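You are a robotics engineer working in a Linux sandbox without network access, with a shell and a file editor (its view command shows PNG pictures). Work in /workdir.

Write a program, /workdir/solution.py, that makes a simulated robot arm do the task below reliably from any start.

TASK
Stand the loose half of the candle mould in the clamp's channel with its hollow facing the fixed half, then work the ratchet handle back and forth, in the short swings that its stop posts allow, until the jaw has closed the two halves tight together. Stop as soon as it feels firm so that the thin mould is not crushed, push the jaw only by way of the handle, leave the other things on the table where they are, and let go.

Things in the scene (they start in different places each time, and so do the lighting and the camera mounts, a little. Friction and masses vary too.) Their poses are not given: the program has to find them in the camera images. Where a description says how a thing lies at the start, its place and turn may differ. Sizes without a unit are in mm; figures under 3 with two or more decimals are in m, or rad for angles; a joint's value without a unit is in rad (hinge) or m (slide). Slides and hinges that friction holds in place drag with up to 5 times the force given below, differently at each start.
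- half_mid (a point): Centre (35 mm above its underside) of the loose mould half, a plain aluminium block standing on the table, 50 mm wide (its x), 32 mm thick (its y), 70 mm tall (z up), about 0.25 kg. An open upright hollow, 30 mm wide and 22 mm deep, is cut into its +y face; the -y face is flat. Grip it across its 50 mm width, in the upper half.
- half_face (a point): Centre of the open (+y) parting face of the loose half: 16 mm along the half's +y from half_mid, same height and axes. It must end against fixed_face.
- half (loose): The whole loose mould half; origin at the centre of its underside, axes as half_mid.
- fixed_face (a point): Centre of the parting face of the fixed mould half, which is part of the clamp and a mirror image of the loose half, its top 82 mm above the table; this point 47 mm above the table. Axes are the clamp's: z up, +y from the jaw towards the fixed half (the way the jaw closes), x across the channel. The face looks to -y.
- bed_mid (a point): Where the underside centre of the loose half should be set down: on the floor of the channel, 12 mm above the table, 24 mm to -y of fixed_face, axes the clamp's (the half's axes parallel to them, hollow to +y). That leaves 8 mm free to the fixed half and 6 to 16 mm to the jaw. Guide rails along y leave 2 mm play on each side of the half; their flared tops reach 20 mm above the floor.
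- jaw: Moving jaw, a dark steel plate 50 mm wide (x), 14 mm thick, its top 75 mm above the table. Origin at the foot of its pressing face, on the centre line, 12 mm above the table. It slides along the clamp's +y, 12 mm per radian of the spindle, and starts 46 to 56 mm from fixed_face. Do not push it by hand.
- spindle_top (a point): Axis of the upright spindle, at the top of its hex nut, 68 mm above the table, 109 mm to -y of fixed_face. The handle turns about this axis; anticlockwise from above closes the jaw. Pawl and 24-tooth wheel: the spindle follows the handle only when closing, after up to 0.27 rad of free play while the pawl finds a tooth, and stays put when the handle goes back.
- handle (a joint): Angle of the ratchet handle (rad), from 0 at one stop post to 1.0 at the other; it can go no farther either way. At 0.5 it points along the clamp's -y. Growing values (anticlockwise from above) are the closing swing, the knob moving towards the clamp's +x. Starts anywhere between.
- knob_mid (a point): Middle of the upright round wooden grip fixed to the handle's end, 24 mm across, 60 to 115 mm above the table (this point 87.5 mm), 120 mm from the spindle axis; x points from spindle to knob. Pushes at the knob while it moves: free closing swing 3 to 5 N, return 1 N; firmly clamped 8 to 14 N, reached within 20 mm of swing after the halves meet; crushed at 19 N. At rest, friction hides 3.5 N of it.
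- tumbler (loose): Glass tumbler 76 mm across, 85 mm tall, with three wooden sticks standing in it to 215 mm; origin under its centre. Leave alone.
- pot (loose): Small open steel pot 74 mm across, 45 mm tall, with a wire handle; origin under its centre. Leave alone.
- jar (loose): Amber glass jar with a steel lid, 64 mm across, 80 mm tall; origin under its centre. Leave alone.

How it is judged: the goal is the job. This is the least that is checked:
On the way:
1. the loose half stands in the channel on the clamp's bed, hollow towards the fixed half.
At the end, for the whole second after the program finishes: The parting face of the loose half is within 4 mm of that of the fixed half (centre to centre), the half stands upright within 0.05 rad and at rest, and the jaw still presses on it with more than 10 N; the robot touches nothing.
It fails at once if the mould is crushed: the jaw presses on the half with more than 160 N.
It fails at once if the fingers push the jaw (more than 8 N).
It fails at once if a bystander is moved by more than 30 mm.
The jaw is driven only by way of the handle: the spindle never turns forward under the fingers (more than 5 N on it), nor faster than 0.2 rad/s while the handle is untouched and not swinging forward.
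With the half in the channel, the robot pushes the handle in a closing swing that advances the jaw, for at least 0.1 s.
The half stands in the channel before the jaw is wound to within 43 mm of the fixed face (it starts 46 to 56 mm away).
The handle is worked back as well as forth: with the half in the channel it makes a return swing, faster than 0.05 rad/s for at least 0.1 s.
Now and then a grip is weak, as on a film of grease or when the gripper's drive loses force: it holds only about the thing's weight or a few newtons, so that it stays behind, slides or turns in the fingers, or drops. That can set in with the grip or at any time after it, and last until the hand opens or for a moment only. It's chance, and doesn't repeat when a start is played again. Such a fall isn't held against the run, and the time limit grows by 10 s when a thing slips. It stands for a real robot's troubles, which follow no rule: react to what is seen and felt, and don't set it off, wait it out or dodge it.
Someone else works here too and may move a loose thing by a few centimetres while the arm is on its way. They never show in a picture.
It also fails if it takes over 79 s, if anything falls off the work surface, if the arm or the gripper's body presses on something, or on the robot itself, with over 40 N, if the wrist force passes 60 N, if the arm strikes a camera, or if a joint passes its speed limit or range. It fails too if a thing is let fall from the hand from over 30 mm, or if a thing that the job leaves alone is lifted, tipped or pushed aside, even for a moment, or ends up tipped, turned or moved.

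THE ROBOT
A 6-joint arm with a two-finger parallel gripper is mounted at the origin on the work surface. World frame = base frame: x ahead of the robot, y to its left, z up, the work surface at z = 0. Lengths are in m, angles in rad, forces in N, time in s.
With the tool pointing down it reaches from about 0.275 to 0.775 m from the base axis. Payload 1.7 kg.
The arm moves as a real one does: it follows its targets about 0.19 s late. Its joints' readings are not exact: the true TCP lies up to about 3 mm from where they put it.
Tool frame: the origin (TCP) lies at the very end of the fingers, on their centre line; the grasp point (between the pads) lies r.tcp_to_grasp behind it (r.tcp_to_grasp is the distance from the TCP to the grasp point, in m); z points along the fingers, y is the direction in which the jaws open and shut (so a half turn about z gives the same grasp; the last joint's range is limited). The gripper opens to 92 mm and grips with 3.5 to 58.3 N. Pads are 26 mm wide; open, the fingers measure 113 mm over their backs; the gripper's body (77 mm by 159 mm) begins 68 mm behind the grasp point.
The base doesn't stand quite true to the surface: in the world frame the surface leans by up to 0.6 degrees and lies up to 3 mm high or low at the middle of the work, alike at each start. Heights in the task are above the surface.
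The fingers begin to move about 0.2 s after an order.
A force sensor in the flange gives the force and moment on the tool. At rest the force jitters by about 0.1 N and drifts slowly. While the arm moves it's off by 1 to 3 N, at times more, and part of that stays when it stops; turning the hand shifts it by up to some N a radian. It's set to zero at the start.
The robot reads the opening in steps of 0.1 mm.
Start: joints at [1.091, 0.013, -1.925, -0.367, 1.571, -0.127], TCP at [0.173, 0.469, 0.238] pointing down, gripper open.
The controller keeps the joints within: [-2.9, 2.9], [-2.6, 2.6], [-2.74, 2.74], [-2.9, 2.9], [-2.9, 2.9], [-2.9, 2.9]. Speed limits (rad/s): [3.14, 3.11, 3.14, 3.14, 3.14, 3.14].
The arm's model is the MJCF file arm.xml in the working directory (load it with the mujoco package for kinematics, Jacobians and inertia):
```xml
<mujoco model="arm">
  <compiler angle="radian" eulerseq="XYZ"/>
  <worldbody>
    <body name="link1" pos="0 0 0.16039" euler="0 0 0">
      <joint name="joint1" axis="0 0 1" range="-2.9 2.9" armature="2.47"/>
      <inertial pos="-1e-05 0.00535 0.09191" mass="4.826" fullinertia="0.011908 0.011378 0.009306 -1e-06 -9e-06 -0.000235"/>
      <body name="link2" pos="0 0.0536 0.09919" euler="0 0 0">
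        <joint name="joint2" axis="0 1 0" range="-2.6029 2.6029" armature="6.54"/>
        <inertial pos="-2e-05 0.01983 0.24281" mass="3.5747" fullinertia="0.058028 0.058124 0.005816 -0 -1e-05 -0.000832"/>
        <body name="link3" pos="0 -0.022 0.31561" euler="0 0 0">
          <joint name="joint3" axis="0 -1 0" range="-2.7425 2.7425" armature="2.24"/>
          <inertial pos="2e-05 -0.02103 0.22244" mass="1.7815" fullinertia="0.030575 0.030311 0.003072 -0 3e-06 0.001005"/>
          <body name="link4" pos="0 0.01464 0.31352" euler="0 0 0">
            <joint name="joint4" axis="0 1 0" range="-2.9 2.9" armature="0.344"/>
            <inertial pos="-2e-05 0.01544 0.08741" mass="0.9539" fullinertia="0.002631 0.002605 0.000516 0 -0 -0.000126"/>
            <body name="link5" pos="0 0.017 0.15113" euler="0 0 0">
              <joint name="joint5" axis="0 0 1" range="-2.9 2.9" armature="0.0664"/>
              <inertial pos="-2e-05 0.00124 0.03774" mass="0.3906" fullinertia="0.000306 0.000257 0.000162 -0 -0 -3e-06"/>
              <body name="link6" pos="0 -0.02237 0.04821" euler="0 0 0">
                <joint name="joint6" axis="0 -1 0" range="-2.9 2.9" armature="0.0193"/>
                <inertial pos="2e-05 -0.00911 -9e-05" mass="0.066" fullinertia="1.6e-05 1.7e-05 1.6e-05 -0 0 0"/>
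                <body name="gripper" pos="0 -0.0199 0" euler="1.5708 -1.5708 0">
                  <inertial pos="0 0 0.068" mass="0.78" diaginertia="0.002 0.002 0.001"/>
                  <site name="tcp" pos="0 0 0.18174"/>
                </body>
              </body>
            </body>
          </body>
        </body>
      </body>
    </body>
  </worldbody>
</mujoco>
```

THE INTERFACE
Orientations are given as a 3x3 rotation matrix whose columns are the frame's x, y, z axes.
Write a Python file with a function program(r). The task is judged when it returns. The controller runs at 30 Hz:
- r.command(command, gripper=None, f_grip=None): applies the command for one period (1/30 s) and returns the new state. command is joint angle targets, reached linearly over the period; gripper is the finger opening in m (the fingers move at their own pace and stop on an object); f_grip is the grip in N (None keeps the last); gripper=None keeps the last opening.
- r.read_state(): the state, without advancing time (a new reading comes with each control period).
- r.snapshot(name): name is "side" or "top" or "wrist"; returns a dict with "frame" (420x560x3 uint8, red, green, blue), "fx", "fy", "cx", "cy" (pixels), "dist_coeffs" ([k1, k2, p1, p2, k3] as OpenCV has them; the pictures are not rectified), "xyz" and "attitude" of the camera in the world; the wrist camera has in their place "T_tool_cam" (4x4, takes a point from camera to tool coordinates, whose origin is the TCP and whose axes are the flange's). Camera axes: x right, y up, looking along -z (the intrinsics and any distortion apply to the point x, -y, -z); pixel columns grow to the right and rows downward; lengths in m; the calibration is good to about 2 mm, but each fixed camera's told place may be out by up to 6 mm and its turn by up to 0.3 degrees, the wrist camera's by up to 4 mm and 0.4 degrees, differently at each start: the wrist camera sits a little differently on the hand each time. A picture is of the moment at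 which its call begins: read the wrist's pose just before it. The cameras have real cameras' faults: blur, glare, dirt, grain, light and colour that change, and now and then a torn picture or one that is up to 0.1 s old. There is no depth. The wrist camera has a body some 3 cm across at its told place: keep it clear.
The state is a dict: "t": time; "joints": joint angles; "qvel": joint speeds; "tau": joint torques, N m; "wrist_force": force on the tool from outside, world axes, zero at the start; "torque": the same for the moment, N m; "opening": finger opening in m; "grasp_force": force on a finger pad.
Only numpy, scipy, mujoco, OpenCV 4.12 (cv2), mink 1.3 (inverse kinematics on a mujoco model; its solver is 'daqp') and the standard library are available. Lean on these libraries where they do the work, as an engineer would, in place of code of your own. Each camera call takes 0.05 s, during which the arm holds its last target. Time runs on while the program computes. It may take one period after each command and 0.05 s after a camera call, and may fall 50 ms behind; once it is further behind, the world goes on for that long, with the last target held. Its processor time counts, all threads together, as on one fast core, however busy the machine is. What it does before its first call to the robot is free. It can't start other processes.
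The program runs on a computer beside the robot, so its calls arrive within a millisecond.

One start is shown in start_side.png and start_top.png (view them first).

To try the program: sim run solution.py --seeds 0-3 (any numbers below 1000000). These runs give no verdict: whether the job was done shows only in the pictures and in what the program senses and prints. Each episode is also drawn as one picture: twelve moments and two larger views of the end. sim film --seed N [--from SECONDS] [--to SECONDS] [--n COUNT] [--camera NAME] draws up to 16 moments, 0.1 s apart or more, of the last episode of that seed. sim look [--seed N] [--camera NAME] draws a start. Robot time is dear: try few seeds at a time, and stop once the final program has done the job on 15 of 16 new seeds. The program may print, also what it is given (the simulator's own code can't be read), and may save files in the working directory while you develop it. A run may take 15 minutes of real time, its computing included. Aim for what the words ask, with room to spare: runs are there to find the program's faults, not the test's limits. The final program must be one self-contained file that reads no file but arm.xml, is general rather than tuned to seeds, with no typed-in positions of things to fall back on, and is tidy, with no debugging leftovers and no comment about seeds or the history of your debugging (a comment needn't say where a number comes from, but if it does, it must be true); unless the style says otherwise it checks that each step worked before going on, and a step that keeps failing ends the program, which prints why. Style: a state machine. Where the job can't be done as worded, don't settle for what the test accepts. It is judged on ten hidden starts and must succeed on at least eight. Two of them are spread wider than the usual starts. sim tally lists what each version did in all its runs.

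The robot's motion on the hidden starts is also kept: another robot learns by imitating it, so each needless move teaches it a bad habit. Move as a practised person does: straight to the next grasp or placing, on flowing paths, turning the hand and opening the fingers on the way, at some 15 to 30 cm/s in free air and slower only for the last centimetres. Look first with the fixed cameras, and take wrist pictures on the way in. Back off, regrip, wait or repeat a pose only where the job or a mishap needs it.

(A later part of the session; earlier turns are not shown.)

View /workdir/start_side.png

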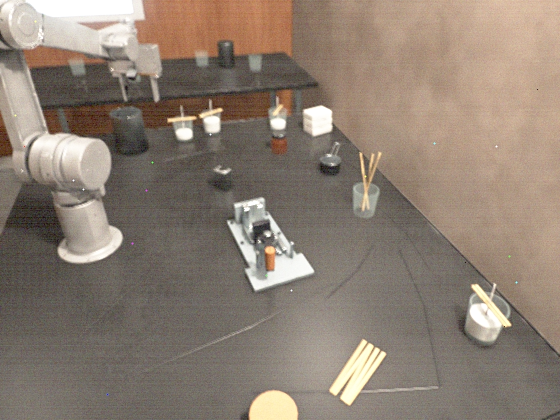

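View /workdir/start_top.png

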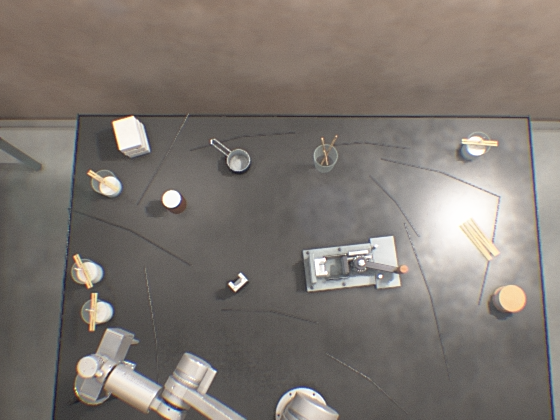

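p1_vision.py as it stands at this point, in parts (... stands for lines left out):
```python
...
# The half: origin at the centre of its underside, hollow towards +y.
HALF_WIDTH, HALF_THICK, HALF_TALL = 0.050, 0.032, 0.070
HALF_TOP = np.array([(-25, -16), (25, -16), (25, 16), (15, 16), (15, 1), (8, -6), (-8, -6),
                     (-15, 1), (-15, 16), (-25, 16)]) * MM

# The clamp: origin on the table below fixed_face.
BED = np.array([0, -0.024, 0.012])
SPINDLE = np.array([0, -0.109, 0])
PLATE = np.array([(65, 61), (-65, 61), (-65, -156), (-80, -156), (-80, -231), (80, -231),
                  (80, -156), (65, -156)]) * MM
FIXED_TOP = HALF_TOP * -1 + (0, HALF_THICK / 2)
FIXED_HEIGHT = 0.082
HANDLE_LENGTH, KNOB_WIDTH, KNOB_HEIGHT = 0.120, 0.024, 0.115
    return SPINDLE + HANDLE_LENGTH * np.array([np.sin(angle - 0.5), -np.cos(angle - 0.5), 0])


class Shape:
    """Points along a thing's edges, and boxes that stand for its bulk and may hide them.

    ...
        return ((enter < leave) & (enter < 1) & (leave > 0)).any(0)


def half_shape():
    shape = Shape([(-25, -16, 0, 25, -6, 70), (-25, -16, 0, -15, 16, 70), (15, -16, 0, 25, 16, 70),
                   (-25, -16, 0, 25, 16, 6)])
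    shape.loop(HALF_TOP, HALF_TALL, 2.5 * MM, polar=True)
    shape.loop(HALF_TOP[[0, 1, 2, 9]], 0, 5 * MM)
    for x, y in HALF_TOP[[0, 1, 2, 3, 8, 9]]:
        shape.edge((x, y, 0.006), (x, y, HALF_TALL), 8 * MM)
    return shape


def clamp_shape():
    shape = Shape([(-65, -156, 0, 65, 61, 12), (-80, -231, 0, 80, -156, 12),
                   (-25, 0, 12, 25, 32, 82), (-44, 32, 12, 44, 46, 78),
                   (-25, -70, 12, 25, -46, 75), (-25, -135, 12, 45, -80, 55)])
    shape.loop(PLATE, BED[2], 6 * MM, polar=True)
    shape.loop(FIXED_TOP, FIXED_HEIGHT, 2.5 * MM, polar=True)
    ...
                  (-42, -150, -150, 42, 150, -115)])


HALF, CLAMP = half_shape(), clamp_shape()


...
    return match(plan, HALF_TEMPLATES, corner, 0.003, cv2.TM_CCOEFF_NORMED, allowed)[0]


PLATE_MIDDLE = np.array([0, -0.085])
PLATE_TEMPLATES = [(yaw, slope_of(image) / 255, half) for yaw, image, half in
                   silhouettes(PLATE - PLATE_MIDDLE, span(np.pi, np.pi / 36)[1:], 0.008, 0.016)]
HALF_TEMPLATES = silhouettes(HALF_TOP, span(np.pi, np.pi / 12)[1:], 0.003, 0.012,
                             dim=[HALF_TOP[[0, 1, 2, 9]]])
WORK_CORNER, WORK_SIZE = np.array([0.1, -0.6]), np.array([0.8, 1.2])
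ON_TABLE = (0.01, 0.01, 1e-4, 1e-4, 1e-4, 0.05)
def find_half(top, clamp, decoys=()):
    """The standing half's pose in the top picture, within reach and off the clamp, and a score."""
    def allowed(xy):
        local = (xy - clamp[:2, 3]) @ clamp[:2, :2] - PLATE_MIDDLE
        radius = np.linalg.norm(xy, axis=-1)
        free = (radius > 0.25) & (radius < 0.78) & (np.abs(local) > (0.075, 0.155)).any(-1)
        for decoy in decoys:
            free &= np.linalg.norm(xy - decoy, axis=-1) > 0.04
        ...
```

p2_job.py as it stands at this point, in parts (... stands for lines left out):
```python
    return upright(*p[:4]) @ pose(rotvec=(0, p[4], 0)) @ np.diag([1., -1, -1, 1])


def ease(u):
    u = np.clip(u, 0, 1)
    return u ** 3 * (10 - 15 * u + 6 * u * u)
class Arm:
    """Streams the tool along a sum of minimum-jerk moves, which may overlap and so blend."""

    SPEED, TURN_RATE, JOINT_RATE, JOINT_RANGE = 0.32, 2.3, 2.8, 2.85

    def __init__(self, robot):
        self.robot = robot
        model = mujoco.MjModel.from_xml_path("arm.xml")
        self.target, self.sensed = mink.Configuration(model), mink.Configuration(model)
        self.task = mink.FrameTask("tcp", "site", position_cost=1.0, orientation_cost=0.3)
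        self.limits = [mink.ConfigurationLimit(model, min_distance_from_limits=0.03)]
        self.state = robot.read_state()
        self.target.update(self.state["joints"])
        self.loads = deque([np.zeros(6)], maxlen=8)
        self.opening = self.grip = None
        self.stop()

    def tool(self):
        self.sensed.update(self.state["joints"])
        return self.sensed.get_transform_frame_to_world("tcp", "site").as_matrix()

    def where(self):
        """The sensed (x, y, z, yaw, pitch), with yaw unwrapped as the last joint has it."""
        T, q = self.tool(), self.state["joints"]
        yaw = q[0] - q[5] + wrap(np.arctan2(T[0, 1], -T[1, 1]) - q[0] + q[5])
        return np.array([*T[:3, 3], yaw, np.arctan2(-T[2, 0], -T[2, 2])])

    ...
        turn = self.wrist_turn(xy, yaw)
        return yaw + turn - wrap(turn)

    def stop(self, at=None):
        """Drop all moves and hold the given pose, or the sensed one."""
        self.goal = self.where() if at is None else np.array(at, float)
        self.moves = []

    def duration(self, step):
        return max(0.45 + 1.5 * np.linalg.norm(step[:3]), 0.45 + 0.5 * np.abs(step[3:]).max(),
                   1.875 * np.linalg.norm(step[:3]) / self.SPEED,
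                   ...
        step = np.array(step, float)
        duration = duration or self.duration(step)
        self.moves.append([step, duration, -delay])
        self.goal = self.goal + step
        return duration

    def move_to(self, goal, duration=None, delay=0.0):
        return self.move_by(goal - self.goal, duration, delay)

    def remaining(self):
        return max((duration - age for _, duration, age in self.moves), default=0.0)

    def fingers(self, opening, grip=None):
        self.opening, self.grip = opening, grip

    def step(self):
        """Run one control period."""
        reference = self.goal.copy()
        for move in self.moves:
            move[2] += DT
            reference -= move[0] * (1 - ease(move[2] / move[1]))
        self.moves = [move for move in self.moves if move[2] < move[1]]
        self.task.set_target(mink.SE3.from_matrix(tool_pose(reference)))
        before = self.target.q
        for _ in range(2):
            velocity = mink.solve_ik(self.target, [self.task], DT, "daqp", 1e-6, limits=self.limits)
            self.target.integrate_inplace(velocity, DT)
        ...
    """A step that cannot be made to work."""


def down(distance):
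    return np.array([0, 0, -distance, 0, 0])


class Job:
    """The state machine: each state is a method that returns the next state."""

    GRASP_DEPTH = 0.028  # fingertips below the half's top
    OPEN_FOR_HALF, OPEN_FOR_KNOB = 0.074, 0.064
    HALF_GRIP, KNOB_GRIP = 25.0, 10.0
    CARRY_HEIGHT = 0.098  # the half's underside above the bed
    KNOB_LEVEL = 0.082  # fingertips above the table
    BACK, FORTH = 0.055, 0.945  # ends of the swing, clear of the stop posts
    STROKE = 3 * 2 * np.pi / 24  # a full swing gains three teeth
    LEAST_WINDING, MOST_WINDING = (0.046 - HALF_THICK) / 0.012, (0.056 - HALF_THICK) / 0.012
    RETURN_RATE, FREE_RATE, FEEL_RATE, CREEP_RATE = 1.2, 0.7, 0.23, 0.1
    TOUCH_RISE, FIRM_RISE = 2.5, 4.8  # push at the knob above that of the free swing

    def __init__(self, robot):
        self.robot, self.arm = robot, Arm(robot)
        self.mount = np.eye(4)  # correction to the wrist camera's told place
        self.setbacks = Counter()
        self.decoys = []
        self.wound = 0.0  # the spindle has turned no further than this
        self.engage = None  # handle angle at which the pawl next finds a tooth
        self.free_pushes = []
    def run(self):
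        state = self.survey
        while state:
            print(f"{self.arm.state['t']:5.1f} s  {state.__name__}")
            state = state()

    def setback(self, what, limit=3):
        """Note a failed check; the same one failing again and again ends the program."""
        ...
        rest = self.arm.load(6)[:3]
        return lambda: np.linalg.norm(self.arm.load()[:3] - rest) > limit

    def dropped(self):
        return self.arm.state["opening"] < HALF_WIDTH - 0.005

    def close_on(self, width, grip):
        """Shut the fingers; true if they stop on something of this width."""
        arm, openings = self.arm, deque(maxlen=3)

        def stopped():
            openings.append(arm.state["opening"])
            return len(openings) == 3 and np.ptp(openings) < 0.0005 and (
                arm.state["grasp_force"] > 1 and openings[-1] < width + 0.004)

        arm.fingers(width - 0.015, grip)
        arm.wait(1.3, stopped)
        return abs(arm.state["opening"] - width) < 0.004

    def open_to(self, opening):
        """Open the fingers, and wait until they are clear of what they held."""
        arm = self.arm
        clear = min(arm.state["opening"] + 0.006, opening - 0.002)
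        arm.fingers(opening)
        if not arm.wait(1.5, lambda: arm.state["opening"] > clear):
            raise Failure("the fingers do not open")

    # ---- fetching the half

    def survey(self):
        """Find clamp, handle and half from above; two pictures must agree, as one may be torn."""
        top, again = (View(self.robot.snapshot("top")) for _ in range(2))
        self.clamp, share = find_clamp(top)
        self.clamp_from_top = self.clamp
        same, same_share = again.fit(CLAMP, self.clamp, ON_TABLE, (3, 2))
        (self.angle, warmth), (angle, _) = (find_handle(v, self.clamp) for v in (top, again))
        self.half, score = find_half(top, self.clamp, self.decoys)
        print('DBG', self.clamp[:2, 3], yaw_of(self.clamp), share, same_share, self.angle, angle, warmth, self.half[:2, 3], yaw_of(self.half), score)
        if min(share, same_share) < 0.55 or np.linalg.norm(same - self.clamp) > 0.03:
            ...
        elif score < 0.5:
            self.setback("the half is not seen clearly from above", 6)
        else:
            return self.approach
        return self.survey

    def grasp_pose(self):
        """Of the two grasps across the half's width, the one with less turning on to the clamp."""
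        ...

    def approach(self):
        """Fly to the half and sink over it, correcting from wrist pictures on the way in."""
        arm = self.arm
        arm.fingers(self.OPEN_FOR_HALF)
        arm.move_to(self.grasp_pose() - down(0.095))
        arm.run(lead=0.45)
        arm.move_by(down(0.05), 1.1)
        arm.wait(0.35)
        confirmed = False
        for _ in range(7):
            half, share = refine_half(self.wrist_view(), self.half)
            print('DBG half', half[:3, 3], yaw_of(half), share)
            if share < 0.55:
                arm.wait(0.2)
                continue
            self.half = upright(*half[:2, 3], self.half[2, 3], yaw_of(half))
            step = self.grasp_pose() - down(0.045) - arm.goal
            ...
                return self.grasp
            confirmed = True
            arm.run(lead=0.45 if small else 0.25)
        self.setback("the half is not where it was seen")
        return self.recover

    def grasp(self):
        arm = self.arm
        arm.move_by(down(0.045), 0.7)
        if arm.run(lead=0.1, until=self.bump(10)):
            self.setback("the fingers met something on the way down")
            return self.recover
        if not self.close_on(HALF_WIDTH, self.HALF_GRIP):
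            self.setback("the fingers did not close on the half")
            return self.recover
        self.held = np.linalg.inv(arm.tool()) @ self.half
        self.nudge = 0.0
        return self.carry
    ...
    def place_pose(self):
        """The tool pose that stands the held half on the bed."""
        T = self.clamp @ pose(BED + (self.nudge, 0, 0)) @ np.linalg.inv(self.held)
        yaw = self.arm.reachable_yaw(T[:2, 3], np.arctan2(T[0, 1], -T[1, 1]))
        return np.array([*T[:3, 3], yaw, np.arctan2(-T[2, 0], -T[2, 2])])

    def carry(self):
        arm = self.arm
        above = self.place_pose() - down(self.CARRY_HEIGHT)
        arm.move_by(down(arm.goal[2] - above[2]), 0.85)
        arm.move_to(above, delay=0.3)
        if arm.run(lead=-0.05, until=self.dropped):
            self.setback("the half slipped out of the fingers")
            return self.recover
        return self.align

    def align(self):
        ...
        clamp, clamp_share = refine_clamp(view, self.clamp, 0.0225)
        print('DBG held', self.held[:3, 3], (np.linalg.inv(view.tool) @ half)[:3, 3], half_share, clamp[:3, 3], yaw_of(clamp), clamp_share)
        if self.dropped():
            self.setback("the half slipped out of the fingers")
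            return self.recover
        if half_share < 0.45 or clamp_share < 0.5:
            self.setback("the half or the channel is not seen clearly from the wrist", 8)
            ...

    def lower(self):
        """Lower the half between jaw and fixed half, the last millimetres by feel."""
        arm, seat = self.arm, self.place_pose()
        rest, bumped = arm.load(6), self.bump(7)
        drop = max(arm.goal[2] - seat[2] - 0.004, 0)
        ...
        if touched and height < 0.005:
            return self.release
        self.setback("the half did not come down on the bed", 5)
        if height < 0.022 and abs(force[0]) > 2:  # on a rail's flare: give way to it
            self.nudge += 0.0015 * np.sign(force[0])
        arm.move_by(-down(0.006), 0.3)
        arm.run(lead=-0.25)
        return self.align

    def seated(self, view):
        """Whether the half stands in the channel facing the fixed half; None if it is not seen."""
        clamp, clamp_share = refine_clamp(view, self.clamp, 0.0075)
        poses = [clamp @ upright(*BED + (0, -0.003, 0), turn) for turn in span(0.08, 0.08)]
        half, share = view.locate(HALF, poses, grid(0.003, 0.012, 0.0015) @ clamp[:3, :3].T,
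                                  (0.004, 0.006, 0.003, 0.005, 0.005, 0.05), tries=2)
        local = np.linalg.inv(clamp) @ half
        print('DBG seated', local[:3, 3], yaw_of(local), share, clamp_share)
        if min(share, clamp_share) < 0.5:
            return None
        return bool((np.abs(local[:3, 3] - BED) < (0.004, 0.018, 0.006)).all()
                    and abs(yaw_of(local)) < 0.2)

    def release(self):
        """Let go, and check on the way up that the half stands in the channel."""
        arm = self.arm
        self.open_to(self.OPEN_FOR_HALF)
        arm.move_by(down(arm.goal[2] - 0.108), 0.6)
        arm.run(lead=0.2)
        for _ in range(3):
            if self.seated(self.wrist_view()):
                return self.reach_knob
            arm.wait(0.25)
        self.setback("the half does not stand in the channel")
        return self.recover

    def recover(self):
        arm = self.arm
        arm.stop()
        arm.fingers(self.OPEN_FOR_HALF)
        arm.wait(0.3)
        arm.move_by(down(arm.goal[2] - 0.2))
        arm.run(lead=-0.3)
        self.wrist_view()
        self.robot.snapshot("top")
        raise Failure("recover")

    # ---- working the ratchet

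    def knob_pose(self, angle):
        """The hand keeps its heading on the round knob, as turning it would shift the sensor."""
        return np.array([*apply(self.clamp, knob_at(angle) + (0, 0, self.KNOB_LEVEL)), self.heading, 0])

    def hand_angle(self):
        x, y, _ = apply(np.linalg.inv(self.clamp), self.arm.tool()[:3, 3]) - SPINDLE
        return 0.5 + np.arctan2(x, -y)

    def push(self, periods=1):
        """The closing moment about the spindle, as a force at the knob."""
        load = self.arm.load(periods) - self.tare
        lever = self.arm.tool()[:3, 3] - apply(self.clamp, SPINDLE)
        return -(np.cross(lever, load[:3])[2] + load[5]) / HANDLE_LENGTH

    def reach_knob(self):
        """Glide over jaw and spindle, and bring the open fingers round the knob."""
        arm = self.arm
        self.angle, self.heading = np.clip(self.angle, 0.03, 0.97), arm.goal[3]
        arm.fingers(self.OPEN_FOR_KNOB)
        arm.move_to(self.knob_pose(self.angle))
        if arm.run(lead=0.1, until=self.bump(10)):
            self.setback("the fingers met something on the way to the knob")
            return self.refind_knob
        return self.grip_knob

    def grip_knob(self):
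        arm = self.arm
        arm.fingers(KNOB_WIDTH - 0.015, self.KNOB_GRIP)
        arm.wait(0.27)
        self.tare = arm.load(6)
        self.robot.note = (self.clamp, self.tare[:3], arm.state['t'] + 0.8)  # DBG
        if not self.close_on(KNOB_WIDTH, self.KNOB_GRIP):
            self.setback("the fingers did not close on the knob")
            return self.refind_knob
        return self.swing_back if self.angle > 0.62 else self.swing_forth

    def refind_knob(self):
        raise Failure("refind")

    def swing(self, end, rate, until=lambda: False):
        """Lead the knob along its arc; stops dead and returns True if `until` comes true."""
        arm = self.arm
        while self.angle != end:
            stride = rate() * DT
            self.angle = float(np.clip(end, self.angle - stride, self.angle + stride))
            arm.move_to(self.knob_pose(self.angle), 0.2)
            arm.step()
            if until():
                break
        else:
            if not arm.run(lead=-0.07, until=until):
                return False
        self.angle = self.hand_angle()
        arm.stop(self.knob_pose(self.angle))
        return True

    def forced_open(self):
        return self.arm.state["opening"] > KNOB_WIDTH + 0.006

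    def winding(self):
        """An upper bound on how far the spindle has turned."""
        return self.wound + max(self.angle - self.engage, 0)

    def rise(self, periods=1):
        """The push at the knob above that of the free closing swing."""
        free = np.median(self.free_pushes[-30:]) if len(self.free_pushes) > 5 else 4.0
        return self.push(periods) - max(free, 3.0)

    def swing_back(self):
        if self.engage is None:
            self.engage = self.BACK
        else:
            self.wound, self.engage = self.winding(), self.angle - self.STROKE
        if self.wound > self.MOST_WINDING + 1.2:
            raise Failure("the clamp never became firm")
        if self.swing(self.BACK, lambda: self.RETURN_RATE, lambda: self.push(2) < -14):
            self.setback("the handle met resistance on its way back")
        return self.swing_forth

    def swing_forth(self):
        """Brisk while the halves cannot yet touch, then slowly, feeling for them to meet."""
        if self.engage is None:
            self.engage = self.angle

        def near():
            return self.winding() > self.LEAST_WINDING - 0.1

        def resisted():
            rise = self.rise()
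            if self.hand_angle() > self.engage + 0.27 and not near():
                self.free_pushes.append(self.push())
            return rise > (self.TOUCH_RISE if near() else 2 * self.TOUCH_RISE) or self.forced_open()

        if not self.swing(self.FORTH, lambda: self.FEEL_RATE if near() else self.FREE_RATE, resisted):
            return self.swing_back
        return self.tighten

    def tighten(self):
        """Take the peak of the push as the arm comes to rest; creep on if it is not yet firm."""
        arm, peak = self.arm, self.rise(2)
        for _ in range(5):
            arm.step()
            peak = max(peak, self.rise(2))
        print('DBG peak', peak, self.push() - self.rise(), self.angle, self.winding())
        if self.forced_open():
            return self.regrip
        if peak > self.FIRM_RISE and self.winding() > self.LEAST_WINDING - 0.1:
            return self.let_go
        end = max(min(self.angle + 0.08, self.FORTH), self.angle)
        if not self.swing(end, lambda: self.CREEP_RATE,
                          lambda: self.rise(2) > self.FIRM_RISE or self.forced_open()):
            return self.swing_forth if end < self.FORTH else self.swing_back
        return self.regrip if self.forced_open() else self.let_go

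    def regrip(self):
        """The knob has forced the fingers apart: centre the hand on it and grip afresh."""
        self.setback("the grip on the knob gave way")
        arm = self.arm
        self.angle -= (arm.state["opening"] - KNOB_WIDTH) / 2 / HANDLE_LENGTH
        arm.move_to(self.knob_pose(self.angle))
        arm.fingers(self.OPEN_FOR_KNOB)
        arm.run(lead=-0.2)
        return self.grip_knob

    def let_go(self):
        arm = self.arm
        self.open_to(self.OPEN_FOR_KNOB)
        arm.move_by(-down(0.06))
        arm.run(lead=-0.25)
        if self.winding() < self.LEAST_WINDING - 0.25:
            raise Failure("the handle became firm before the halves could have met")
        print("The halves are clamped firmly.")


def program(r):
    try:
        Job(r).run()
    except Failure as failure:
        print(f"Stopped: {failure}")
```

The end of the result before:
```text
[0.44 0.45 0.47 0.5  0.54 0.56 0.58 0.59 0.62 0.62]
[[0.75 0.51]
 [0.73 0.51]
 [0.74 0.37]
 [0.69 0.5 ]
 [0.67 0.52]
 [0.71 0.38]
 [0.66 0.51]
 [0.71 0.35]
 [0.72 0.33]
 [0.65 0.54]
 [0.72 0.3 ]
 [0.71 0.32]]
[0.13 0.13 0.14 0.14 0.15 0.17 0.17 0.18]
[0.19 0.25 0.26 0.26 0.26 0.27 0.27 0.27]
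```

```bash
cd /workdir; python - <<'E'
s=open('p1_vision.py').read()
s=s.replace('''def half_shape():
    shape = Shape([(-25, -16, 0, 25, -6, 70), (-25, -16, 0, -15, 16, 70), (15, -16, 0, 25, 16, 70),
                   (-25, -16, 0, 25, 16, 6)])
    shape.loop(HALF_TOP, HALF_TALL, 2.5 * MM, polar=True)
    shape.loop(HALF_TOP[[0, 1, 2, 9]], 0, 5 * MM)
    for x, y in HALF_TOP[[0, 1, 2, 3, 8, 9]]:
        shape.edge((x, y, 0.006), (x, y, HALF_TALL), 8 * MM)
    return shape
''','''def half_shape(standing):
    """The half; when it is known to stand, its bright top counts most."""
    shape = Shape([(-25, -16, 0, 25, -6, 70), (-25, -16, 0, -15, 16, 70), (15, -16, 0, 25, 16, 70),
                   (-25, -16, 0, 25, 16, 10)])
    shape.loop(HALF_TOP, HALF_TALL, (2.5 if standing else 3.5) * MM, polar=standing)
    shape.loop(HALF_FOOT, 0, 5 * MM)
    shape.edge((-0.015, 0.016, 0.01), (0.015, 0.016, 0.01), (8 if standing else 3.5) * MM)
    for x, y in HALF_TOP[[0, 1, 2, 3, 8, 9]]:
        shape.edge((x, y, 0.006), (x, y, HALF_TALL), (8 if standing else 5) * MM)
    return shape
''')
s=s.replace("HALF, CLAMP = half_shape(), clamp_shape()","HALF, FALLEN, CLAMP = half_shape(True), half_shape(False), clamp_shape()")
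s=s.replace('''(-15, 1), (-15, 16), (-25, 16)]) * MM
''','''(-15, 1), (-15, 16), (-25, 16)]) * MM
HALF_FOOT = HALF_TOP[[0, 1, 2, 9]]
HALF_MID = np.array([0, 0, HALF_TALL / 2])
''').replace("dim=[HALF_TOP[[0, 1, 2, 9]]]","dim=[HALF_FOOT]")
s=s.replace("(-25, -135, 12, 45, -80, 55)])","(-25, -135, 12, 45, -80, 60)])")
s+='''

class Clutter:
    """Whatever stood out from the table in the top picture, other than the clamp and the half."""

    RES, HEIGHT = 0.004, 0.22

    def __init__(self, top, clamp, half):
        plan = top.plan(WORK_CORNER, WORK_SIZE, 0.04, self.RES).astype(np.uint8)
        busy = cv2.subtract(cv2.medianBlur(plan, 3), cv2.medianBlur(plan, 41)) > 20
        xy = np.stack(np.indices(plan.shape)[::-1], -1) * self.RES + WORK_CORNER
        busy &= ~over_clamp(clamp, xy, 0.035) & (np.linalg.norm(xy - half[:2, 3], axis=-1) > 0.055)
        busy = cv2.morphologyEx(busy.astype(np.uint8), cv2.MORPH_OPEN, np.ones((2, 2), np.uint8))
        self.room = cv2.distanceTransform(1 - busy, cv2.DIST_L2, 5) * self.RES

    def distance(self, xy):
        cell = np.round((xy - WORK_CORNER) / self.RES).astype(int)
        cell = np.clip(cell, 0, np.array(self.room.shape[::-1]) - 1)
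        return self.room[cell[..., 1], cell[..., 0]]


def resting(rotvec, xy, level, yaw):
    """The half, turned over by rotvec, at rest on a level surface with its centre above xy."""
    turn = pose(rotvec=rotvec)
    height = np.abs(turn[2, :3]) @ (HALF_WIDTH, HALF_THICK, HALF_TALL)
    return upright(*xy, level + height / 2, yaw) @ turn @ pose(-HALF_MID)


RESTS = np.pi / 2 * np.array([(0, 0, 0), (2, 0, 0), (1, 0, 0), (-1, 0, 0), (0, 1, 0), (0, -1, 0)])


def fit_fallen(view, guess):
    """Refine a resting pose; returns it, the share of edges found, and the found less the missed."""
    up = np.abs(guess[2, :3])
    half, share = view.fit(FALLEN, guess, (*0.01 - 0.006 * up, *0.005 + 0.1 * up), (4, 3, 2, 2))
    return half, share, (share - 0.55) * view.visible(FALLEN, half).sum()


def find_fallen(view, near, clamp, clutter):
    """The half near a place, on whichever face it came to rest, as fit_fallen gives it."""
    res, corner = 0.004, near - 0.2
    plan = view.plan(corner, (0.4, 0.4), 0.035, res)
    xy = np.stack(np.indices(plan.shape)[::-1], -1) * res + corner
    points = lift(xy.reshape(-1, 2), 0.035)
    hidden = np.any([shape.hides(T, view.eye, points) for shape, T in view.blockers], 0)
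    table = ~hidden.reshape(plan.shape) & ~over_clamp(clamp, xy, 0.01) & (clutter.distance(xy) > 0.015)
    busy = np.minimum(np.linalg.norm(slope_of(plan), axis=2), 15)
    busy = cv2.GaussianBlur(busy * table, (0, 0), 6) * table
    spots = [(near, FIXED_HEIGHT - 0.003)] if over_clamp(clamp, near, 0) else []
    for _ in range(3):
        spot = xy.reshape(-1, 2)[busy.argmax()]
        busy[np.linalg.norm(xy - spot, axis=-1) < 0.05] = 0
        spots.append((spot, 0))
    fits = []
    for spot, level in spots:
        poses = [resting(rest, spot, level, yaw) for rest in RESTS for yaw in span(np.pi, 0.15)[1:]]
        fits += [fit_fallen(view, T) for T in view.search(FALLEN, poses, grid(0.024, 0.024, 0.003))[:10]]
        if max(fit[2] for fit in fits) > 25:
            break
    return max(fits, key=lambda fit: fit[2])
'''
s=s.replace('''        local = (xy - clamp[:2, 3]) @ clamp[:2, :2] - PLATE_MIDDLE
''','').replace("(np.abs(local) > (0.075, 0.155)).any(-1)","~over_clamp(clamp, xy, 0.01)")
s=s.replace('''class Shape:''','''def over_clamp(clamp, xy, margin):
    """Whether world places lie over the clamp's plate, widened by the margin."""
    local = (xy - clamp[:2, 3]) @ clamp[:2, :2] - PLATE_MIDDLE
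    width = np.where(local[..., 1] < margin - 0.071, 0.080, 0.065)
    return (np.abs(local[..., 0]) < width + margin) & (np.abs(local[..., 1]) < 0.146 + margin)


class Shape:''')
s=s.replace("PLATE_MIDDLE = np.array([0, -0.085])\n","").replace("FIXED_TOP = ","PLATE_MIDDLE = np.array([0, -0.085])\nFIXED_TOP = ")
open('p1_vision.py','w').write(s)

s=open('p2_job.py').read()
def rep(a,b):
    global s
    assert s.count(a)==1,(s.count(a),a)
    s=s.replace(a,b)
def cut(a,b,new):
    global s
    i=s.index(a);j=s.index(b,i);s=s[:i]+new+s[j:]
rep('''def ease(u):''','''def tool_vector(T, near):
    """The (x, y, z, yaw, pitch) of a tool pose, with the yaw within half a turn of `near`."""
    yaw = near + wrap(np.arctan2(T[0, 1], -T[1, 1]) - near)
    return np.array([*T[:3, 3], yaw, np.arctan2(-T[2, 0], -T[2, 2])])


def down(distance):
    return np.array([0, 0, -distance, 0, 0])


def ease(u):''')
rep('''def down(distance):
    return np.array([0, 0, -distance, 0, 0])


class Job''','class Job')
rep("SPEED, TURN_RATE, JOINT_RATE, JOINT_RANGE = 0.32, 2.3, 2.8, 2.85","SPEED, TURN_RATE, JOINT_RATE = 0.31, 2.4, 2.8")
rep('''        self.target, self.sensed = mink.Configuration(model), mink.Configuration(model)
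''','''        self.target, self.sensed, self.trial = (mink.Configuration(model) for _ in range(3))
''')
rep('''        self.opening = self.grip = None
        self.stop()
''','''        self.opening = self.grip = None
        self.stop(tool_vector(self.tool(), self.target.q[0] - self.target.q[5]))
''')
cut('    def where(self)','    def load','''    def where(self):
        return tool_vector(self.tool(), self.reference[3])

''')
cut('    def stop(self','    def duration','''    def solve(self, configuration, p, iterations):
        """Bring a configuration towards a tool pose; true if it gets there."""
        self.task.set_target(mink.SE3.from_matrix(tool_pose(p)))
        for _ in range(iterations):
            velocity = mink.solve_ik(configuration, [self.task], DT, "daqp", 1e-6, limits=self.limits)
            configuration.integrate_inplace(velocity, DT)
        return np.linalg.norm(self.task.compute_error(configuration)) < 0.003

    def can_follow(self, path, clear):
        """Whether the arm can pass through these poses with its wrist links clear of everything."""
        self.trial.update(self.target.q)
        for a, b in zip([self.goal, *path], path):
            for p in np.linspace(a, b, 9)[1:]:
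                if not self.solve(self.trial, p, 4) or abs(np.sin(self.trial.q[4])) < 0.25:
                    return False
            links = [self.trial.data.body(name).xpos for name in ("link4", "link5", "link6")]
            if not clear(np.array(links), np.array([0.06, 0.05, 0.045])):
                return False
        return True

    def stop(self, at):
        """Drop all moves and hold a pose."""
        self.goal = self.reference = np.array(at, float)
        self.moves = []

''')
cut('    def step(self)','        change =','''    def step(self):
        """Run one control period."""
        self.reference = self.goal.copy()
        for move in self.moves:
            move[2] += DT
            self.reference -= move[0] * (1 - ease(move[2] / move[1]))
        self.moves = [move for move in self.moves if move[2] < move[1]]
        before = self.target.q
        self.solve(self.target, self.reference, 2)
''')
rep('''        self.goal = self.goal + step
        return duration
''','''        self.goal = self.goal + step
''')
rep('''        return self.move_by(goal - self.goal, duration, delay)
''','''        self.move_by(goal - self.goal, duration, delay)

    def rise_to(self, z, duration=None):
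        if z > self.goal[2]:
            self.move_by(down(self.goal[2] - z), duration)
''')
rep('''    def dropped(self):
        return self.arm.state["opening"] < HALF_WIDTH - 0.005
''','''    def dropped(self):
        """Watch the grip on the half: squeeze harder if it sags; true once the half is gone."""
        arm = self.arm
        if arm.state["grasp_force"] < 0.8 * self.HALF_GRIP:
            arm.fingers(arm.opening, self.FULL_GRIP)
        return arm.state["opening"] < self.width - 0.005
''')
rep("HALF_GRIP, KNOB_GRIP = 25.0, 10.0","HALF_GRIP, FULL_GRIP, KNOB_GRIP = 25.0, 55.0, 10.0")
rep('''        arm.fingers(width - 0.015, grip)
''','''        self.width = width
        arm.fingers(width - 0.015, grip)
''')
rep('''    # ---- fetching the half
''','''    def set_down(self, seat, margin):
        """Lower the held half towards a tool pose, the last `margin` of it by feel.

        Returns how far above that pose it stopped, and the force that was met.
        """
        arm = self.arm
        rest, bumped = arm.load(6), self.bump(7)
        drop = max(arm.goal[2] - seat[2] - margin, 0)
        arm.move_by(down(drop), 0.5 + 7 * drop, delay=max(arm.remaining() - 0.4, 0))
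        touched = arm.run(lead=0.1, until=lambda: self.dropped() or bumped())
        while not touched and arm.goal[2] > seat[2] - margin - 0.008:
            arm.move_by(down(0.012 * DT), 0.15)
            arm.step()
            touched = self.dropped() or arm.load()[2] - rest[2] > 3.5
        height = arm.where()[2] - seat[2]
        arm.stop(seat - down(height + 0.0005))
        return height, (arm.load() - rest)[:3]

    # ---- fetching the half
''')
rep('''        self.clamp_from_top = self.clamp
''','')
rep("find_half(top, self.clamp, self.decoys)","find_half(top, self.clamp)")
rep('''        else:
            return self.approach
''','''        else:
            self.top, self.clutter = top, Clutter(top, self.clamp, self.half)
            return self.approach
''')
rep('''        confirmed = False
        for _ in range(7):
            half, share = refine_half(self.wrist_view(), self.half)
''','''        confirmed = False
        for _ in range(6):
            half, share = refine_half(self.wrist_view(), self.half)
''')
rep('''            if share < 0.55:
                arm.wait(0.2)
''','''            if share < 0.6:
                if not confirmed:  # sink no further over something unknown
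                    arm.stop([*arm.goal[:2], arm.reference[2], *arm.goal[3:]])
                arm.wait(0.2)
''')
rep('''        self.setback("the half is not where it was seen")
        return self.recover
''','''        self.setback("the half is not where it was seen")
        return self.search
''')
rep('''            self.setback("the fingers met something on the way down")
            return self.recover
        if not self.close_on(HALF_WIDTH, self.HALF_GRIP):
            self.setback("the fingers did not close on the half")
            return self.recover
''','''            arm.stop(arm.where())
            self.setback("the fingers met something on the way down")
            return self.search
        if not self.close_on(HALF_WIDTH, self.HALF_GRIP):
            self.setback("the fingers did not close on the half")
            return self.search
''')
rep('''        yaw = self.arm.reachable_yaw(T[:2, 3], np.arctan2(T[0, 1], -T[1, 1]))
        return np.array([*T[:3, 3], yaw, np.arctan2(-T[2, 0], -T[2, 2])])
''','''        return tool_vector(T, self.arm.wrist_turn(T[:2, 3], 0))
''')
rep("arm.move_by(down(arm.goal[2] - above[2]), 0.85)","arm.rise_to(above[2], 0.85)")
s=s.replace('''            self.setback("the half slipped out of the fingers")
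            return self.recover
''','''            return self.slipped
''')
cut('''        arm, seat = self.arm, self.place_pose()''','''        if height < 0.022''','''        arm = self.arm
        height, force = self.set_down(self.place_pose(), 0.004)
        print('DBG contact', height, force)
        if self.dropped():
            return self.slipped
        if height < 0.005 and force[2] > 2:
            return self.release
        self.setback("the half did not come down on the bed", 5)
        sideways = force @ self.clamp[:3, 0]
''')
rep("abs(force[0]) > 2:","abs(sideways) > 2 + 0.3 * force[2]:")
rep("np.sign(force[0])","np.sign(sideways)")
cut('    def seated(','    # ---- working the ratchet','''    def seated(self, view):
        """Whether the picture shows the half standing in the channel, facing the fixed half."""
        clamp, clamp_share = refine_clamp(view, self.clamp, 0.0075)
        poses = [clamp @ upright(*BED + (0, -0.003, 0), turn) for turn in span(0.08, 0.08)]
        half, share = view.locate(HALF, poses, grid(0.003, 0.012, 0.0015) @ clamp[:3, :3].T,
                                  (0.004, 0.006, 0.003, 0.005, 0.005, 0.05), tries=2)
        local = np.linalg.inv(clamp) @ half
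        print('DBG seated', local[:3, 3], yaw_of(local), share, clamp_share)
        return (min(share, clamp_share) > 0.55 and abs(yaw_of(local)) < 0.2
                and (np.abs(local[:3, 3] - BED) < (0.004, 0.018, 0.006)).all())

    def release(self):
        """Let go, and check on the way up that the half stands in the channel."""
        arm = self.arm
        self.open_to(self.OPEN_FOR_HALF)
        arm.rise_to(0.108, 0.6)
        arm.run(lead=0.2)
        for _ in range(3):
            if self.seated(self.wrist_view()):
                return self.reach_knob
            arm.wait(0.25)
        self.setback("the half is not seen standing in the channel")
        self.half = self.clamp @ pose(BED)
        return self.search

    # ---- getting back a half that was lost

    def slipped(self):
        """The fingers are empty. A half that was hardly lifted still stands where it stood."""
        arm = self.arm
        self.setback("the half slipped out of the fingers", 4)
        lost = arm.tool() @ self.held
        arm.stop(arm.reference)
        arm.fingers(self.OPEN_FOR_HALF)
        if lost[2, 2] > 0.9 and lost[2, 3] - self.half[2, 3] < 0.055 and (
                np.linalg.norm(lost[:2, 3] - self.half[:2, 3]) < 0.015):
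            arm.wait(0.25)
            return self.approach
        self.half = upright(*apply(lost, HALF_MID)[:2], 0, 0)
        return self.search

    def look_from(self, xy, yaw):
        """Come to rest with the hand high over a place, and take a wrist picture."""
        arm = self.arm
        arm.rise_to(self.LOOK_HEIGHT)
        arm.run(lead=0.35)
        xy = xy * min(1, 0.72 / np.linalg.norm(xy))
        arm.move_to(np.array([*xy, self.LOOK_HEIGHT, yaw, 0]))
        arm.run(lead=-0.3)
        view = self.wrist_view()
        clamp, share = refine_clamp(view, self.clamp, 0.0225)
        if share > 0.75 and view.visible(CLAMP, clamp).sum() > 120:
            self.clamp = clamp
        return view

    def search(self):
        """Look down on where the half was last known, and see how it has come to rest."""
        arm = self.arm
        self.open_to(self.OPEN_FOR_HALF)
        near = apply(self.half, HALF_MID)[:2]
        turns = self.setbacks["the half is not found"]
        view = self.look_from(near, arm.reachable_yaw(near, arm.goal[3] + (2.0 if turns else 0)))
        if over_clamp(self.clamp, near, 0.03) and self.seated(view):
            return self.reach_knob
        view.blockers.append((CLAMP, self.clamp))
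        half, share, score = find_fallen(view, near, self.clamp, self.clutter)
        print('DBG fallen', half[:3], share, score)
        if score < 12:
            self.setback("the half is not found")
            if "grasp" not in self.visited:  # something else was taken for it from above
                self.decoys.append(near)
                self.half, _ = find_half(self.top, self.clamp, self.decoys)
                self.clutter = Clutter(self.top, self.clamp, self.half)
            return self.search
        if half[2, 2] > 0.9:
            self.half = upright(*half[:3, 3], yaw_of(half))
            return self.approach
        self.half, self.first_view = half, view
        return self.inspect

    def inspect(self):
        """A fallen half looks the same either way round from above: view an end and a side too."""
        arm, centre = self.arm, apply(self.half, HALF_MID)
        level = self.half[:2, np.argsort(np.abs(self.half[2, :3]))[:2]]
        heading = np.array([np.cos(arm.goal[3]), np.sin(arm.goal[3])])
        corner = level @ np.where(heading @ level > 0, 1, -1) / np.sqrt(2)
        view = self.look_from(centre[:2] + 0.14 * corner - 0.08 * heading, arm.goal[3])
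        view.blockers.append((CLAMP, self.clamp))
        fits = []
        for turn in np.pi * np.eye(4, 3):
            twin = self.half @ pose(HALF_MID, turn) @ pose(-HALF_MID)
            half, _, score = fit_fallen(view, view.search(FALLEN, [twin], grid(0.008, 0.008, 0.002))[0])
            first, _, first_score = fit_fallen(self.first_view, twin)
            fits.append((score + first_score, first))
        print('DBG twins', [f[0] for f in fits])
        score, self.half = max(fits, key=lambda fit: fit[0])
        if score < 20:
            self.setback("the fallen half is not seen clearly")
            return self.search
        return self.pick_fallen

    def clear(self, centres, radii):
        """Whether balls keep off the table, the clamp and the other things."""
        knob = knob_at(self.angle)
        boxes = np.r_[CLAMP.boxes, [[(-0.055, -0.17, 0), (0.055, -0.12, 0.065)],
                                    [knob - 0.012, knob + (0.012, 0.012, KNOB_HEIGHT)]]]
        local = apply(np.linalg.inv(self.clamp), centres)[:, None]
        to_clamp = np.linalg.norm(local - np.clip(local, boxes[:, 0], boxes[:, 1]), axis=2).min(1)
        off_clutter = ((self.clutter.distance(centres[:, :2]) > radii + 0.01)
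                       | (centres[:, 2] - radii > Clutter.HEIGHT))
        return ((centres[:, 2] > radii) & (to_clamp > radii) & off_clutter).all()

    def hand_clear(self, p, opening):
        y = opening / 2 / MM
        balls = [(79, -17, -161, 26), (0, 0, -170, 50)]
        for side in (-1, 1):
            balls += [(8, side * (y + 5), -5, 8), (-8, side * (y + 5), -5, 8),
                      (0, side * (y + 6), -30, 15), (0, side * (y + 18), -62, 20),
                      (0, side * 45, -115, 45)]
        balls = np.array(balls) * MM
        return self.clear(apply(tool_pose(p), balls[:, :3]), balls[:, 3])

    def righting_plans(self):
        """Ways to give the fallen half a quarter turn: (width, pick pose, set-down pose)."""
        arm, half = self.arm, self.half
        centre = apply(half, HALF_MID)
        across, width = (0, HALF_WIDTH) if abs(half[2, 0]) < 0.5 else (1, HALF_THICK)
        axis = np.array([*half[:2, across], 0]) / np.linalg.norm(half[:2, across])
        # The level direction that is to come up: the open end, or the hollow if on its head.
        ahead = np.cross(axis, (0, 0, 1))
        comes_up = 2 if abs(half[2, 2]) < 0.5 else 1
        ahead *= np.sign(ahead @ half[:3, comes_up])
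        sizes = np.array([HALF_WIDTH, HALF_THICK, HALF_TALL])
        forward = 0.012 if comes_up == 2 else 0.004
        spots = [centre[:2] + step[:2] for step in sorted(grid(0.15, 0.15, 0.05), key=np.linalg.norm)]
        spots = [xy for xy in spots if 0.33 < np.linalg.norm(xy) < 0.65
                 and not over_clamp(self.clamp, xy, 0.06) and self.clutter.distance(xy) > 0.1]
        for lean, depth, sign in product((0.75, 0.55, 0.95, 0.35), (0.011, 0.003), (1, -1)):
            grasp = centre + forward * ahead
            grasp[2] += np.abs(half[2, :3]) @ sizes / 2 - depth
            pick = np.array([*grasp, arm.reachable_yaw(grasp, np.arctan2(*sign * ahead[1::-1])),
                             sign * lean])
            pick[:3] += self.robot.tcp_to_grasp * tool_pose(pick)[:3, 2]
            if not (self.hand_clear(pick, width + 0.024)
                    and arm.can_follow([pick - down(0.09), pick], self.clear)):
                continue
            for xy, turn in product(spots[:6], sorted(span(3.0, 0.5), key=abs)):
                put = np.array([*xy, sizes[comes_up] / 2 + forward, pick[3] + turn,
                                sign * (lean - np.pi / 2)])
                put[:3] += self.robot.tcp_to_grasp * tool_pose(put)[:3, 2]
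                path = [pick - down(0.09), put - down(0.09), put]
                if self.hand_clear(put, width + 0.024) and arm.can_follow(path, self.clear):
                    yield width, pick, put

    def pick_fallen(self):
        """Grip the fallen half with the hand leaning over the end that is to come up."""
        arm = self.arm
        width, pick, self.put = next(self.righting_plans(), (None,) * 3)
        print('DBG plan', width, pick, self.put)
        if pick is None:
            raise Failure("the half has fallen where the hand has no room to stand it up")
        arm.fingers(width + 0.024)
        arm.move_to(pick - down(0.09))
        arm.run(lead=-0.1)
        arm.move_to(pick, 1.0)
        if arm.run(lead=0.0, until=self.bump(10)):
            arm.stop(arm.where())
        elif self.close_on(width, self.HALF_GRIP):
            self.held = np.linalg.inv(arm.tool()) @ self.half
            return self.stand_up
        self.setback("the fallen half was not gripped")
        return self.search

    def stand_up(self):
        arm = self.arm
        arm.move_by(-down(0.09))
        arm.move_to(self.put - down(0.09), delay=0.45)
        if not arm.run(lead=-0.1, until=self.dropped):
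            self.set_down(self.put, 0.007)
        if self.dropped():
            return self.slipped
        self.half = arm.tool() @ self.held
        self.open_to(self.width + 0.024)
        arm.move_by(-down(0.09))
        arm.run(lead=0.2)
        if self.half[2, 2] < 0.9:
            return self.search
        self.half = upright(*self.half[:2, 3], 0, yaw_of(self.half))
        return self.approach

''')
rep('''            print(f"{self.arm.state['t']:5.1f} s  {state.__name__}")
''','''            print(f"{self.arm.state['t']:5.1f} s  {state.__name__}")
            self.visited.add(state.__name__)
''')
rep("        self.decoys = []\n","        self.visited, self.decoys = set(), []\n")
rep("    KNOB_LEVEL = 0.082  # fingertips above the table\n","    KNOB_LEVEL, LOOK_HEIGHT = 0.085, 0.19  # fingertips above the table\n")
rep('''        self.angle, self.heading = np.clip(self.angle, 0.03, 0.97), arm.goal[3]
''','''        self.angle = np.clip(self.angle, 0.03, 0.97)
        along = yaw_of(self.clamp) + np.pi / 2
        self.heading = along + np.pi * round((arm.goal[3] - along) / np.pi)
        for end in (0, 1):  # keep the last joint inside its range over the whole swing
            turn = arm.wrist_turn(apply(self.clamp, knob_at(end)), self.heading)
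            self.heading += turn - np.clip(turn, -2.8, 2.8)
''')
rep('''            self.setback("the fingers met something on the way to the knob")
''','''            arm.stop(arm.where())
            self.setback("the fingers met something on the way to the knob")
''')
rep('''        raise Failure("refind")
''','''        """Look for the knob from above the middle of its swing."""
        self.open_to(self.OPEN_FOR_HALF)
        if self.engage is not None:
            self.wound, self.engage = self.winding(), None
        view = self.look_from(self.knob_pose(0.5)[:2], self.heading)
        self.angle, warmth = find_handle(view, self.clamp)
        if warmth < 8:
            self.setback("the knob is not seen from the wrist")
            return self.refind_knob
        self.arm.move_to(self.knob_pose(self.angle) - down(0.05))
        self.arm.run(lead=0.25)
        return self.reach_knob
''')
rep("self.wound, self.engage = self.winding(), self.angle - self.STROKE","self.wound, self.engage = self.winding(), max(self.angle - self.STROKE, self.BACK)")
cut('        def near():','    def tighten','''        def resisted():
            if self.forced_open():
                return True
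            if self.near():
                return self.rise() > self.TOUCH_RISE
            if self.hand_angle() > self.engage + 0.27:
                self.free_pushes.append(self.push())
            return self.push(2) > self.JAM

        if self.swing(self.FORTH, lambda: self.FEEL_RATE if self.near() else self.FREE_RATE, resisted):
            return self.tighten
        return self.swing_back

''')
rep('''    def rise(self, periods=1):''','''    def near(self):
        """Whether the halves may be about to meet."""
        return self.winding() > self.LEAST_WINDING - 0.1

    def rise(self, periods=1):''')
rep("if peak > self.FIRM_RISE and self.winding() > self.LEAST_WINDING - 0.1:","if peak > self.FIRM_RISE and self.near():")
rep("self.push(2) < -14","self.push(2) < -self.JAM")
rep("that of the free swing\n","that of the free swing\n    JAM = 13.0\n")
rep("if self.winding() < self.LEAST_WINDING - 0.25:","if not self.near():")
open('p2_job.py','w').write(s)
E
cat > p4_inject.py <<'E'

_cmd=_P.command
def _inj(s,q,g=None,f=None):
    st=s.r.read_state()
    if not hasattr(s,'t0'): s.t0=None; s.when=WHEN[int(abs(s.shots[0][2]['xyz'][0])*1e6)%len(WHEN)]
    if s.t0 is None and st['grasp_force']>5: s.t0=st['t']; print('INJECT at',s.t0+s.when)
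    if s.t0 is not None and s.when<st['t']-s.t0+.2<s.when+.2: g=.056
    return _cmd(s,q,g,f)
_P.command=_inj
E
cat > show.sh <<'E'
grep -vE "s  (swing|survey|grasp|lower|align|release|reach|grip|let_go|carry)|printed|drawn" out.txt | sed -E 's/([0-9]\.[0-9]{4})[0-9]+/\1/g; s/\(forces.*limit\)//; s/np.float64//g'
E
cat p1_vision.py p2_job.py p3_dev.py p4_inject.py > dev.py; echo "WHEN=[1.0,1.2,1.4]" >> dev.py; sim run dev.py --seeds 20-23 > out.txt; sh show.sh
```

```text
seed 20: ran (35.01 s, 0.57 s of it while the program computed)
  peaks : {'wrist_N': 18.47, 'joint_speed': 0.89}; upsets: ['half was moved 26 mm at 1.2 s']
    DBG [ 0.4351 -0.0146] 0.0143 0.9906 0.9906 0.6057 0.6082 67.2027 [0.433 0.312] -1.5707 0.9262
      0.0 s  approach
    DBG half [0.4158 0.3351 0.0022] -1.6239 0.8787
    DBG half [0.4173 0.3348 0.0027] -1.6240 1.0
    INJECT at 4.625
      4.9 s  slipped
             the half slipped out of the fingers
      4.9 s  search
    DBG fallen [[-0.4986 -0.0002 -0.8668  0.4966]
     [-0.8668  0.001   0.4986  0.1649]
     [ 0.0008  1.     -0.0007  0.0167]] 0.8294 36.05
      6.2 s  inspect
    DBG twins [(20.8499), (35.5999), (29.6274), (45.9499)]
      7.8 s  pick_fallen
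    DBG plan 0.05 [0.4627 0.1845 0.0136 2.6193 0.75  ] [ 0.459   0.1866  0.0392  2.6193 -0.8208]
     11.0 s  stand_up
     15.1 s  approach
    DBG half [0.4596 0.1864 0.0021] -2.0753 0.8571
    DBG half [0.4601 0.1864 0.0006] -2.0730 0.7571
    DBG held [ 0.0005 -0.0001  0.0429] [-0.0004  0.0003  0.0435] 0.7857 [ 0.4378 -0.0063  0.0017] 0.0196 0.7628
    DBG contact -4.0750e-05 [-0.1674  0.2734  4.7515]
    DBG seated [ 0.0015 -0.0237  0.0124] 0.0044 0.7142 0.8620
     32.5 s  tighten
    DBG peak 6.0105 4.1835 0.6713 1.6363
    The halves are clamped firmly.
    logs/016.pkl
seed 21: ran (31.98 s, 8.7 s of it while the program computed)
  peaks : {'wrist_N': 2.99, 'joint_speed': 0.79}
    DBG [0.5017 0.0935] -0.2068 1.0 1.0 0.6518 0.6519 87.1891 [0.502 0.243] 1.0471 0.9086
      0.0 s  approach
    DBG half [0.4916 0.2372 0.0007] 1.0748 1.0
    DBG half [0.4916 0.237  0.0007] 1.0751 1.0
    INJECT at 5.1583
    DBG held [ 0.0001 -0.0001  0.0427] [0.0115 0.0007 0.0677] 0.6428 [0.496  0.0892 0.0012] -0.1963 0.9538
    DBG contact 0.0715 [ 0.0371  0.9381 -0.2011]
      5.5 s  slipped
             the half slipped out of the fingers
      5.5 s  search
    DBG seated [-0.0007 -0.0152  0.0129] -0.0018 0.3142 0.9937
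    DBG fallen [[ 0.      0.9968 -0.0799  0.676 ]
     [ 0.0001 -0.0799 -0.9968  0.2333]
     [-1.      0.     -0.0001  0.0249]] 0.6617 7.5999
             the half is not found
      6.9 s  search
    DBG seated [-0.0011 -0.0376  0.0113] -0.0052 0.3857 0.9845
    DBG fallen [[ 0.1816 -0.     -0.9834  0.5152]
     [ 0.9834 -0.      0.1816  0.0771]
     [-0.     -1.      0.      0.0981]] 0.6907 13.6499
     11.9 s  inspect
    DBG twins [(-27.2000), (-0.1000), (-17.8500), (4.6499)]
             the fallen half is not seen clearly
     14.2 s  search
    DBG seated [ 0.001  -0.0361  0.0117] 0.0253 0.4142 0.9883
    DBG fallen [[-0.2248  0.0004 -0.9744  0.535 ]
     [ 0.9744 -0.     -0.2248  0.0766]
     [-0.0001 -1.     -0.0004  0.0932]] 0.5176 -2.7499
             the half is not found
     16.2 s  search
    DBG seated [-0.0013 -0.0142  0.0134] -0.0623 0.3285 1.0
    DBG fallen [[-0.1951 -0.0002  0.9808  0.4499]
     [-0.9808 -0.0001 -0.1951  0.1072]
     [ 0.0001 -1.     -0.0001  0.0941]] 0.5972 3.3999
             the half is not found
     19.8 s  search
    DBG seated [-0.0002 -0.0161  0.0122] 0.0005 0.2857 0.9844
    DBG fallen [[ 0.9811 -0.1934 -0.0006  0.4816]
     [-0.1934 -0.9811 -0.0024  0.1067]
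     [-0.0001  0.0025 -1.      0.1526]] 0.75 21.5999
     22.6 s  inspect
    DBG twins [(-13.3500), (0.2999), (12.9999), (16.1499)]
             the fallen half is not seen clearly
     25.0 s  search
    DBG seated [-0.0027 -0.0374  0.0118] 0.1130 0.4 1.0
    DBG fallen [[ 0.8374  0.0001 -0.5466  0.7221]
     [ 0.5466  0.      0.8374  0.0863]
     [ 0.0001 -1.     -0.      0.0146]] 0.6494 9.6499
             the half is not found
    Stopped: the half is not found (4 times)
    logs/019.pkl
seed 22: ran (36.0 s, 0.97 s of it while the program computed)
  peaks : {'wrist_N': 13.78, 'joint_speed': 0.89}
    DBG [ 0.5481 -0.0225] 0.0752 0.9906 0.9906 0.2536 0.2560 80.8108 [0.496 0.378] 1.0471 0.8833
      0.0 s  approach
    DBG half [ 0.497   0.3823 -0.0025] 1.0515 1.0
    DBG half [ 0.4975  0.3821 -0.0035] 1.0513 1.0
    INJECT at 4.9917
      5.3 s  slipped
             the half slipped out of the fingers
      5.3 s  search
    DBG fallen [[-0.0007 -0.5806  0.8142  0.4172]
     [-0.0008  0.8142  0.5806  0.1813]
     [-1.     -0.0003 -0.001   0.0219]] 0.7984 32.0499
      6.6 s  inspect
    DBG twins [(32.4999), (58.0999), (26.2999), (41.3999)]
      8.3 s  pick_fallen
    DBG plan 0.032 [ 0.4424  0.1993  0.0277 -2.5287  0.75  ] [ 0.4421  0.1942  0.0392 -2.0287 -0.8208]
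     13.5 s  stand_up
     17.1 s  approach
    DBG half [ 0.4428  0.1949 -0.0029] 1.0944 1.0
    DBG half [ 0.4426  0.1948 -0.0027] 1.0966 1.0
    DBG held [-0.0004  0.0001  0.0428] [-0.0002  0.0002  0.0449] 0.8857 [ 0.5488 -0.019  -0.0007] 0.0862 0.9425
    DBG contact 0.0007 [-2.2802  0.7115  7.8097]
    DBG seated [ 0.0006 -0.0238  0.0123] 0.0033 0.9714 1.0
     33.5 s  tighten
    DBG peak 6.2396 4.1586 0.4212 1.7384
    The halves are clamped firmly.
    logs/018.pkl
seed 23: ran (36.04 s, 0.74 s of it while the program computed)
  peaks : {'wrist_N': 19.51, 'joint_speed': 0.89}; upsets: ['half was moved 27 mm at 1.5 s']
    DBG [0.6685 0.0613] -0.1969 0.9859 0.9906 0.6696 0.6702 54.1351 [0.544 0.354] 1.8325 0.9428
      0.0 s  approach
    DBG half [0.5631 0.3768 0.0051] 1.8016 0.6428
    DBG half [0.563  0.3765 0.0032] 1.7993 0.7285
    INJECT at 5.2917
      5.6 s  slipped
             the half slipped out of the fingers
      5.6 s  search
    DBG fallen [[ 0.0008 -0.646  -0.7633  0.5658]
     [ 0.0002  0.7633 -0.646   0.2314]
     [ 1.      0.0004  0.0007  0.0281]] 0.9058 30.2499
      6.9 s  inspect
    DBG twins [(18.7499), (46.0999), (18.1999), (54.1)]
      8.9 s  pick_fallen
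    DBG plan 0.032 [ 0.5371  0.206   0.0362 -2.4485  0.75  ] [ 0.5372  0.2009  0.0392 -1.9485 -0.8208]
     11.6 s  stand_up
     15.8 s  approach
    DBG half [0.5349 0.1903 0.0052] 1.1908 0.8142
    DBG half [0.5338 0.1904 0.0048] 1.2046 0.7285
    DBG held [-0.0001  0.0001  0.0426] [-0.0001  0.0001  0.0402] 0.9285 [0.6682 0.0704 0.0035] -0.1899 0.9696
    DBG contact 0.0002 [-1.0759  0.293   6.7645]
    DBG seated [-0.     -0.0223  0.0123] -0.0013 0.6857 0.8674
     33.5 s  tighten
    DBG peak 6.8351 5.1082 0.4453 1.9611
    The halves are clamped firmly.
    logs/017.pkl
4 run
```

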